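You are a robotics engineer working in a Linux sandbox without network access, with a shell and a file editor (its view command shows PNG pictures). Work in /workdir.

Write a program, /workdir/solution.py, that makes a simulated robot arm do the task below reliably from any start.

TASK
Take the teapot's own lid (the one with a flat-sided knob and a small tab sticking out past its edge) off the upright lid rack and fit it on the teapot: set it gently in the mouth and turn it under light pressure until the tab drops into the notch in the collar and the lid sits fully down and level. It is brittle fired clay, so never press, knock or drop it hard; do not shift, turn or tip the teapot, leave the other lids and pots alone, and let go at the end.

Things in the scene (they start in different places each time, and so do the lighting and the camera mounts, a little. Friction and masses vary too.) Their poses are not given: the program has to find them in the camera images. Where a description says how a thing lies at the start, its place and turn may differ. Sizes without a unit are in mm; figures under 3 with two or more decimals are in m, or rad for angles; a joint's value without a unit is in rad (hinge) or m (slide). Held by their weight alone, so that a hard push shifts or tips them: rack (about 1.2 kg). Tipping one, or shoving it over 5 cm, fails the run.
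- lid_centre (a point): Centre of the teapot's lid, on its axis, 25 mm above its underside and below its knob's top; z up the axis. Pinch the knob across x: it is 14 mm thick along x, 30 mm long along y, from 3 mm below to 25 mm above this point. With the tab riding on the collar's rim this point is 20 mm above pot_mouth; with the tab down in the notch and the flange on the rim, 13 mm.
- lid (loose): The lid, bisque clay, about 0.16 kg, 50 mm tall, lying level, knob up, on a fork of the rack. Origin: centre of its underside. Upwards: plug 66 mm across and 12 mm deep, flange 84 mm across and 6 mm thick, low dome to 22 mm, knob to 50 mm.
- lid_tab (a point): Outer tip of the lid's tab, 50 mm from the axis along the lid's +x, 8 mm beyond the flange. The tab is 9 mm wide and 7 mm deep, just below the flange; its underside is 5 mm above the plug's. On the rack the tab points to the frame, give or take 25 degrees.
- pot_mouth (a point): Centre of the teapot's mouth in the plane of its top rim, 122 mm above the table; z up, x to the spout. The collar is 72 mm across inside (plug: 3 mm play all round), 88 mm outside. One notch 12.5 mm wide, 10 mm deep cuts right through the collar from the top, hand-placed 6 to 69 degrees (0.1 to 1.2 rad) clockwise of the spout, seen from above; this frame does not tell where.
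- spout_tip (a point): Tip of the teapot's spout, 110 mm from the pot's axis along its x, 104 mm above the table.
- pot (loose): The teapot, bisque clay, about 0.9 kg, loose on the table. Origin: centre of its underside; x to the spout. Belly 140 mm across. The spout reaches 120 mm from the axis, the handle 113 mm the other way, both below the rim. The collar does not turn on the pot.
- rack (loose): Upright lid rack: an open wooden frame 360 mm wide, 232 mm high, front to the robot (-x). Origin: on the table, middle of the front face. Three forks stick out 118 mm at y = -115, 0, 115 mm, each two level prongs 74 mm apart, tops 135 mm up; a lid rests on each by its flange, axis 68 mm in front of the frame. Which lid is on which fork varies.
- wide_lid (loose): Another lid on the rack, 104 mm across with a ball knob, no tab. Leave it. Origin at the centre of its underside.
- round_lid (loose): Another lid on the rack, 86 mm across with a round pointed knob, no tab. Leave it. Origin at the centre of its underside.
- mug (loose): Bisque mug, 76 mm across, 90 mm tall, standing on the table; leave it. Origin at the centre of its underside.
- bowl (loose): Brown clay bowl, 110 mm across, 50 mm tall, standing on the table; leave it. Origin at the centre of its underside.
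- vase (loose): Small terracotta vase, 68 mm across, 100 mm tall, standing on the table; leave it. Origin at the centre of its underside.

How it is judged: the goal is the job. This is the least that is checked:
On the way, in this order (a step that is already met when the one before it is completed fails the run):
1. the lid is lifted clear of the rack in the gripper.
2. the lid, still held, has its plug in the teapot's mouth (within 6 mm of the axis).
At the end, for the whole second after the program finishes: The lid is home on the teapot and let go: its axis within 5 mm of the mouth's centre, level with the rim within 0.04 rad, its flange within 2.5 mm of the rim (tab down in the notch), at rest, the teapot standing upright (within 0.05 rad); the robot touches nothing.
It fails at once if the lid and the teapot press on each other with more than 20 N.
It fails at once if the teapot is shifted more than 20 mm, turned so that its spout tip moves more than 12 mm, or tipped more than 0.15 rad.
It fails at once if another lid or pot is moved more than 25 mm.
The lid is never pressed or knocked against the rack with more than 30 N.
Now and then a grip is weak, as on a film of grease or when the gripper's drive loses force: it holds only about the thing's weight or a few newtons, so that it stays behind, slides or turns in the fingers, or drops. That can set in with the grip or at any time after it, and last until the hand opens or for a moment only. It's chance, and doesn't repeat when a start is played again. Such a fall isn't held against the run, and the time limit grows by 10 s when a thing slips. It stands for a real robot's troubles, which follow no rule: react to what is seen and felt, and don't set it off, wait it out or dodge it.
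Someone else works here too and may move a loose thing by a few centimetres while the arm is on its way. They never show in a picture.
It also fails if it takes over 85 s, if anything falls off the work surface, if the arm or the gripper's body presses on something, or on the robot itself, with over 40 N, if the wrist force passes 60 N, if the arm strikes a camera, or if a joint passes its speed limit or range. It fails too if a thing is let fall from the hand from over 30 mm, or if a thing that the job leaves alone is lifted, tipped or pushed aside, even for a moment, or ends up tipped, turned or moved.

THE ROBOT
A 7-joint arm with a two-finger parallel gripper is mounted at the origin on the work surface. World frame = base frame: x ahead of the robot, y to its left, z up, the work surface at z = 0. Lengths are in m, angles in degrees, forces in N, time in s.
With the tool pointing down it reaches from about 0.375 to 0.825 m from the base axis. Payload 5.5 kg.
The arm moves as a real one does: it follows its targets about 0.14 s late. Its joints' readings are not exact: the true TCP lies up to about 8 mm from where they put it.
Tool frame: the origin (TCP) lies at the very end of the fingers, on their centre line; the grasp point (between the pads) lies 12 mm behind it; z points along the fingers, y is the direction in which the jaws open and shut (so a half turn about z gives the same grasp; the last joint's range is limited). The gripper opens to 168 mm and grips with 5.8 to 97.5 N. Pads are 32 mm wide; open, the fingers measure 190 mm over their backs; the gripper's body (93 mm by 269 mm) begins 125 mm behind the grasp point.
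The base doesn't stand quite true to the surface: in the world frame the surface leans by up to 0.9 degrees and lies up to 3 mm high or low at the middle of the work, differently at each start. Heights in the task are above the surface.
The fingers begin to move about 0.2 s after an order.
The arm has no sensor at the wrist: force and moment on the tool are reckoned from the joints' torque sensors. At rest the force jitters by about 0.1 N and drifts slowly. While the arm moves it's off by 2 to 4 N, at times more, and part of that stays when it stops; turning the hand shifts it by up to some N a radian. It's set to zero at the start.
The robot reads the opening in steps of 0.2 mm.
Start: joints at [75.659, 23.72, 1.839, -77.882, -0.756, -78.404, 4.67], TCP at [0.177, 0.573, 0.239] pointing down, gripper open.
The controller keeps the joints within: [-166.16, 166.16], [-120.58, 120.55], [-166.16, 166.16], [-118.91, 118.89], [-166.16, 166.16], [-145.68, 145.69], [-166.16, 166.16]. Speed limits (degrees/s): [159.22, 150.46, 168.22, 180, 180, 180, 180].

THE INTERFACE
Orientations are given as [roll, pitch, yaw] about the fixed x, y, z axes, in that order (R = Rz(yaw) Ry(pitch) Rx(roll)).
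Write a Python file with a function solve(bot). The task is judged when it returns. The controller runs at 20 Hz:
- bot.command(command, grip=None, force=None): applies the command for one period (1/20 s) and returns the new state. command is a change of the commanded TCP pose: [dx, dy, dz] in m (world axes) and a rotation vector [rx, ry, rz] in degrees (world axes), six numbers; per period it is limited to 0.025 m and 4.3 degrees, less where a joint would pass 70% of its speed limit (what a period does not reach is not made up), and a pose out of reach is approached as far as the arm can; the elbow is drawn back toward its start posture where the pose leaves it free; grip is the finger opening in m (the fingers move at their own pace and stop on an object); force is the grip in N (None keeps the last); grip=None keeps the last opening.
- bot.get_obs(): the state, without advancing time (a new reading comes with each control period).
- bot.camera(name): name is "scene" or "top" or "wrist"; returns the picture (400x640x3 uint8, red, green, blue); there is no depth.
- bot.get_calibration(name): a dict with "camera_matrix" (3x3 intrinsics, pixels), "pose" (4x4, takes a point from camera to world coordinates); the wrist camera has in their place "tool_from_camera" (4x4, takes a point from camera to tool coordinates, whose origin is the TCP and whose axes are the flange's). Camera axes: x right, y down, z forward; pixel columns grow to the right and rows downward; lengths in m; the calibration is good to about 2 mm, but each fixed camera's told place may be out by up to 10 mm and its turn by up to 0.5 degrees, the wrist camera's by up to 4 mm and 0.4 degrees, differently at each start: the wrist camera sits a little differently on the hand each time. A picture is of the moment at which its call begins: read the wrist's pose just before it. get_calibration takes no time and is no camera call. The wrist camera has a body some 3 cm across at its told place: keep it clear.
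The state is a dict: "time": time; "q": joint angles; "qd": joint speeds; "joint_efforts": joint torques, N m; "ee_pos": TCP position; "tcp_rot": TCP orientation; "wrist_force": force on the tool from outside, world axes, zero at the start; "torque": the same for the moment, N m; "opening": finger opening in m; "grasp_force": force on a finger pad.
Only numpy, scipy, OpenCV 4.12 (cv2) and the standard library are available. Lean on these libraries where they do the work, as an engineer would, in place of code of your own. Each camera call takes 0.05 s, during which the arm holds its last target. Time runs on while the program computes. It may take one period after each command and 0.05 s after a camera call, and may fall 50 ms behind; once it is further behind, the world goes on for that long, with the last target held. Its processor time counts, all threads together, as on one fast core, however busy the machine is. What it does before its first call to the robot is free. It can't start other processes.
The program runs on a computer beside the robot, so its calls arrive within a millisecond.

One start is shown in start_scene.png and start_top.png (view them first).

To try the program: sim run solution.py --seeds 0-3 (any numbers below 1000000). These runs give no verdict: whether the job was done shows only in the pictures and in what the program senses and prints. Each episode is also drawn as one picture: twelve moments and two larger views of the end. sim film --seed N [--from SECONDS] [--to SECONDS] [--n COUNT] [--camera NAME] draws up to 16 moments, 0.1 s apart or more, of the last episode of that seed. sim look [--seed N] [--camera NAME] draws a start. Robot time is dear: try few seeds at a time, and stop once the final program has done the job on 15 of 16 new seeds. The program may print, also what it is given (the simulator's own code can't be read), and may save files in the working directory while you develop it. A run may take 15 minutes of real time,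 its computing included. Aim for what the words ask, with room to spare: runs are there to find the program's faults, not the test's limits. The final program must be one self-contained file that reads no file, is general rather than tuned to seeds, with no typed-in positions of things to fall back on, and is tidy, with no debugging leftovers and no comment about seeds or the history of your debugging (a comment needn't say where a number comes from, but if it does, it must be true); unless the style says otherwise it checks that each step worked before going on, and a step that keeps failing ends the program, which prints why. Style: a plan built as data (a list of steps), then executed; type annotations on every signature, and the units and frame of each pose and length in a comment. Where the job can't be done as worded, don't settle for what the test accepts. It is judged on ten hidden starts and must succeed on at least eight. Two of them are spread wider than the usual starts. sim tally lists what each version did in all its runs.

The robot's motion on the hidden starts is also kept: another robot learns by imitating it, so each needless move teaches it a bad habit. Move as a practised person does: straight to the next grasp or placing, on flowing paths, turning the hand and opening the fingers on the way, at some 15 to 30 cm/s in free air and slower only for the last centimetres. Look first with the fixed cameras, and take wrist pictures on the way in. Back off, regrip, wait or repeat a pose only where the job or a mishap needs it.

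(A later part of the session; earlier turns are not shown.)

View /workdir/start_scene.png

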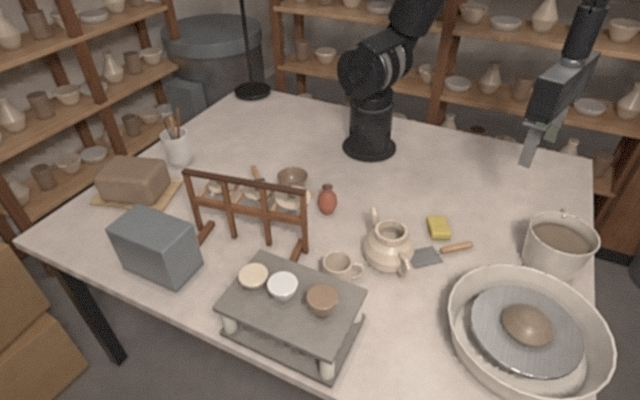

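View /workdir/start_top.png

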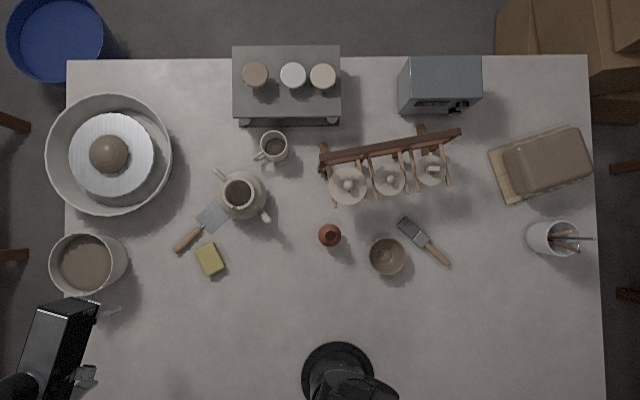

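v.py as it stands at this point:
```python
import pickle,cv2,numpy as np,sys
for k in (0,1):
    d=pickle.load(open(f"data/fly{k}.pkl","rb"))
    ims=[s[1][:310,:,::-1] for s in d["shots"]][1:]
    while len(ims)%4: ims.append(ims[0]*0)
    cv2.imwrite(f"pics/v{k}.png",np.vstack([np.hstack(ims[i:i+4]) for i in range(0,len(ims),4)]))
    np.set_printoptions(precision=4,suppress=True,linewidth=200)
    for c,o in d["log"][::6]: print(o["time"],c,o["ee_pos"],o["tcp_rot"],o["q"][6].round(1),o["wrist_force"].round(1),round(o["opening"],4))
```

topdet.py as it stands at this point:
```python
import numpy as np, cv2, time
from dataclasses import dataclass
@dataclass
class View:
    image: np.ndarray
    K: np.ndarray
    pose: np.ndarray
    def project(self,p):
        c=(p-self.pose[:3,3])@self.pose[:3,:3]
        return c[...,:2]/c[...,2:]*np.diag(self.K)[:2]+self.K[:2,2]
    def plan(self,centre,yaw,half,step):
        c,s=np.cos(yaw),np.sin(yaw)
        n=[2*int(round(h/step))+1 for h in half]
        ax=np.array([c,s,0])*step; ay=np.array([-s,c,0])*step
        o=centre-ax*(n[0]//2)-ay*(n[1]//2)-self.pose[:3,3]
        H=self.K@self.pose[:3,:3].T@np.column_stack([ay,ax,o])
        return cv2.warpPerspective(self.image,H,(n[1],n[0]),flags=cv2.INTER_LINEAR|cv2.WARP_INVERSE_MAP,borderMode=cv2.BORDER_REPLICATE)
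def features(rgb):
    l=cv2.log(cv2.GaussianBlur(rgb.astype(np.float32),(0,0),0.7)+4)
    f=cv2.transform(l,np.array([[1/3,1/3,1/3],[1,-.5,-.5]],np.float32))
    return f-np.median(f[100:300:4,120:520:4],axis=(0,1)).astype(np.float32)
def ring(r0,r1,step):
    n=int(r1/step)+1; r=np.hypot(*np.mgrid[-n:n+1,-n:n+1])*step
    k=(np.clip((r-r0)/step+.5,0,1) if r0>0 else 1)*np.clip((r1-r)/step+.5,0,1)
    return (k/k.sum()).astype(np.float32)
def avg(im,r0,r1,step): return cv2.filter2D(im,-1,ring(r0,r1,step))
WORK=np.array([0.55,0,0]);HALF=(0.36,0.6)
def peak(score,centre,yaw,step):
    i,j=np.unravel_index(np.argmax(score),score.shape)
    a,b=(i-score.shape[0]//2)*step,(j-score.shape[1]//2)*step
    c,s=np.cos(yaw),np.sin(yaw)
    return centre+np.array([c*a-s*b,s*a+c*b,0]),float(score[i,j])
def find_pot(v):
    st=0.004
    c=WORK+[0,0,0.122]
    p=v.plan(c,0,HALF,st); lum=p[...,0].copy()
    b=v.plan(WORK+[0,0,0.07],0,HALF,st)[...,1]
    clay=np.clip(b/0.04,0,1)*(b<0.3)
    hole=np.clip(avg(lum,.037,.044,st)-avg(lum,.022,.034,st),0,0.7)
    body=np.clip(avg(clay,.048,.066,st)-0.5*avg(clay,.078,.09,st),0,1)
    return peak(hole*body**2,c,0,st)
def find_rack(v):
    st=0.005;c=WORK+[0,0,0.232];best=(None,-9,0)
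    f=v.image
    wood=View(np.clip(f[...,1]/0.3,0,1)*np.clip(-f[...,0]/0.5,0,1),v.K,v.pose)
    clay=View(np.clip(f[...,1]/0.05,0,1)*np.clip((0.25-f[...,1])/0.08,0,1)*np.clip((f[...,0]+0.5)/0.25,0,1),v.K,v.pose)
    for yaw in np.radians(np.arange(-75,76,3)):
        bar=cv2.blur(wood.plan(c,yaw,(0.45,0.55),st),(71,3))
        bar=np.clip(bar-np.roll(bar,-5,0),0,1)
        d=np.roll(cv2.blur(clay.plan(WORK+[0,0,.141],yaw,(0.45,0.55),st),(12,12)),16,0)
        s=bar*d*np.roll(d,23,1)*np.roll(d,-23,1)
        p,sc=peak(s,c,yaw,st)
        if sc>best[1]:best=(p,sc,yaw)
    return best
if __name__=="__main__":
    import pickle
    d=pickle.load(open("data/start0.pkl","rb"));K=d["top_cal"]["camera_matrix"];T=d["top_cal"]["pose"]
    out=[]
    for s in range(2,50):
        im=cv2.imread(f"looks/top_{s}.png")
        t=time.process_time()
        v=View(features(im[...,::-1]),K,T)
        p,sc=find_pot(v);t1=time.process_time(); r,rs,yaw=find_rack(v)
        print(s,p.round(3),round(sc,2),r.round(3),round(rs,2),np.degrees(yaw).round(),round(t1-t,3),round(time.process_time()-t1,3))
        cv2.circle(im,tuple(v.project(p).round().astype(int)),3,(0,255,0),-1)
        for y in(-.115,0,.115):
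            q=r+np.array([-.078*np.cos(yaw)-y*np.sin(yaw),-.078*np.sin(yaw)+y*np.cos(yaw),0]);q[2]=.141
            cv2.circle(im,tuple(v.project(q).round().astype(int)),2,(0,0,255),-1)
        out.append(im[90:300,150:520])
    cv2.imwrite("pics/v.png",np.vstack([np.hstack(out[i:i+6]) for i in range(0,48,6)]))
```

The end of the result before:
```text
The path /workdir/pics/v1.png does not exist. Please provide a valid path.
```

```bash
cd /workdir; cat > v.py <<'E'
import pickle,cv2,numpy as np,sys
d=pickle.load(open(f"data/fly0.pkl","rb"))
S=[s[1][...,::-1] for s in d["shots"]]
z=lambda i,x,y:cv2.resize(S[i][y:y+160,x:x+200],None,fx=4,fy=4,interpolation=cv2.INTER_CUBIC)
cv2.imwrite("pics/v.png",np.vstack([np.hstack([z(6,440,0),z(12,240,150)]),np.hstack([z(16,250,150),z(20,250,10)])]))
E
python3 v.py
```

View /workdir/pics/v.png

View /workdir/pics/film_4_3.png

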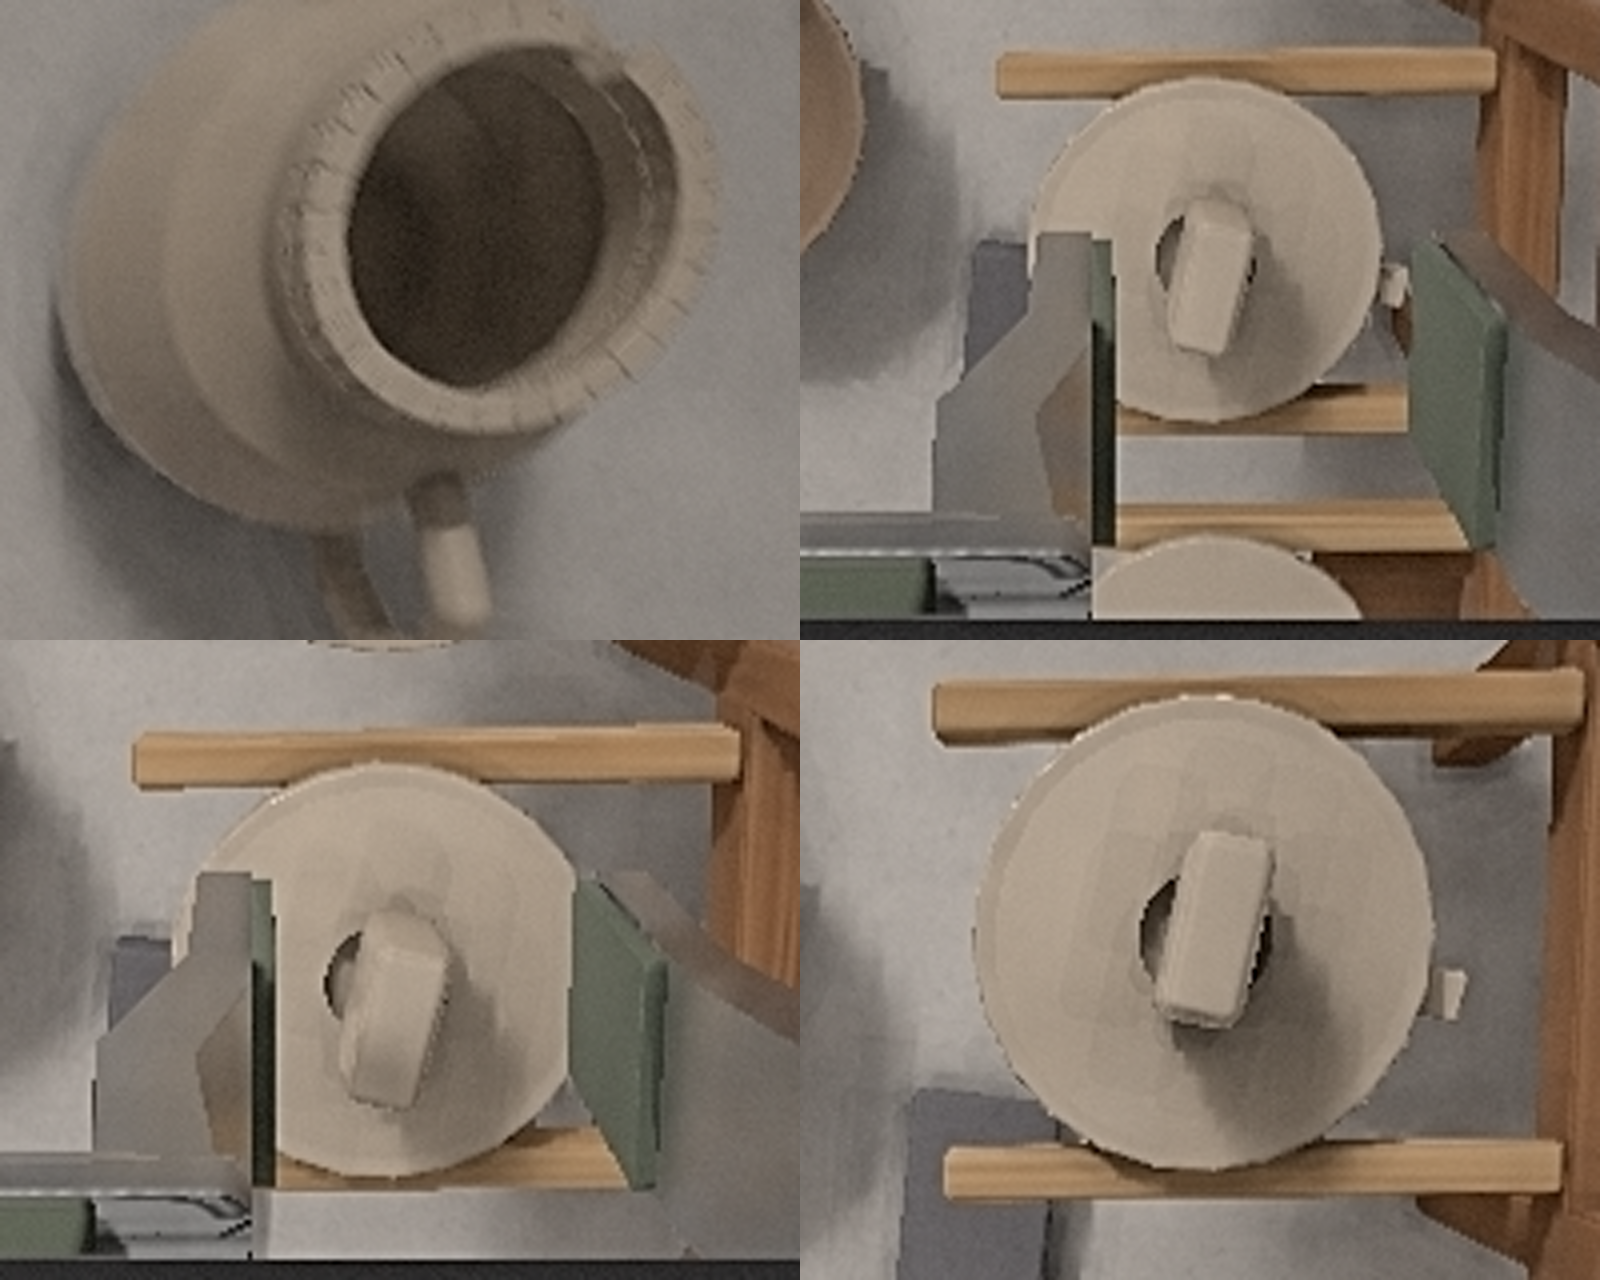

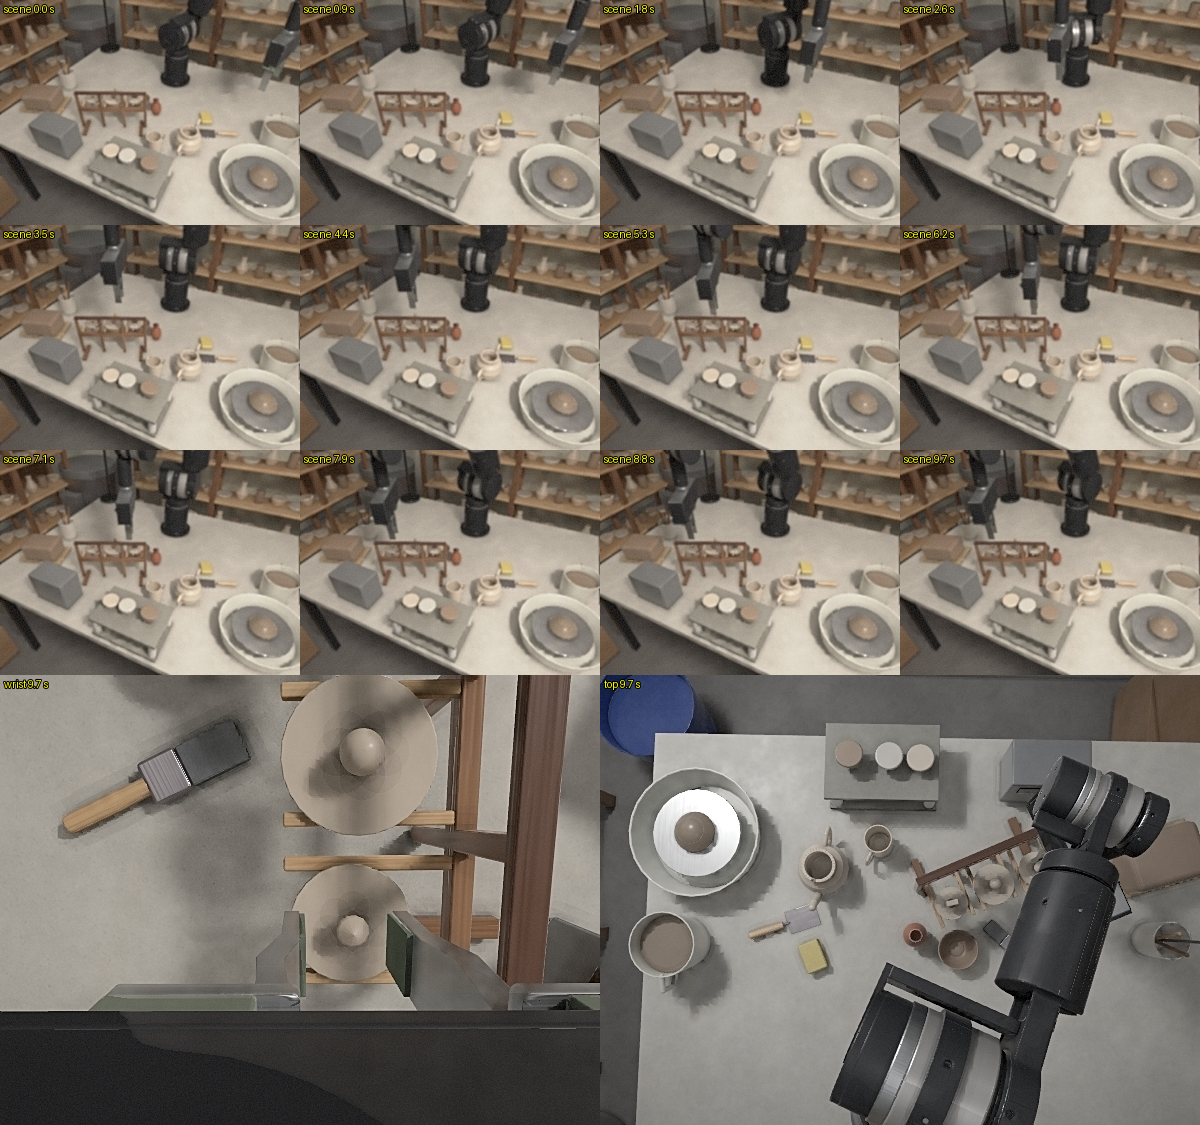

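```bash
cd /workdir; cat > v.py <<'E'
from topdet import *
import pickle
d=pickle.load(open("data/start0.pkl","rb"));K=d["top_cal"]["camera_matrix"];T=d["top_cal"]["pose"]
P=[];L=[]
for s in range(2,50):
    im=cv2.imread(f"looks/top_{s}.png")
    v=View(features(im[...,::-1]),K,T);raw=View(im,K,T)
    p,_=find_pot(v); r,_,yaw=find_rack(v)
    a=raw.plan(p,0,(.135,.135),.001); a=cv2.convertScaleAbs(a,alpha=2.0,beta=-90);cv2.putText(a,str(s),(3,15),0,.5,(0,255,0));P.append(a)
    q=r+np.array([-.078*np.cos(yaw),-.078*np.sin(yaw),0]);q[2]=.141
    a=raw.plan(q,yaw,(.065,.185),.001); a=cv2.convertScaleAbs(a,alpha=2.0,beta=-110);cv2.putText(a,str(s),(3,15),0,.5,(0,255,0));L.append(a)
cv2.imwrite("pics/v0.png",np.vstack([np.hstack(P[i:i+8]) for i in range(0,48,8)]))
cv2.imwrite("pics/v1.png",np.vstack([np.hstack(L[i:i+4]) for i in range(0,48,4)]))
E
python3 v.py
```

View /workdir/pics/v0.png

View /workdir/pics/v1.png

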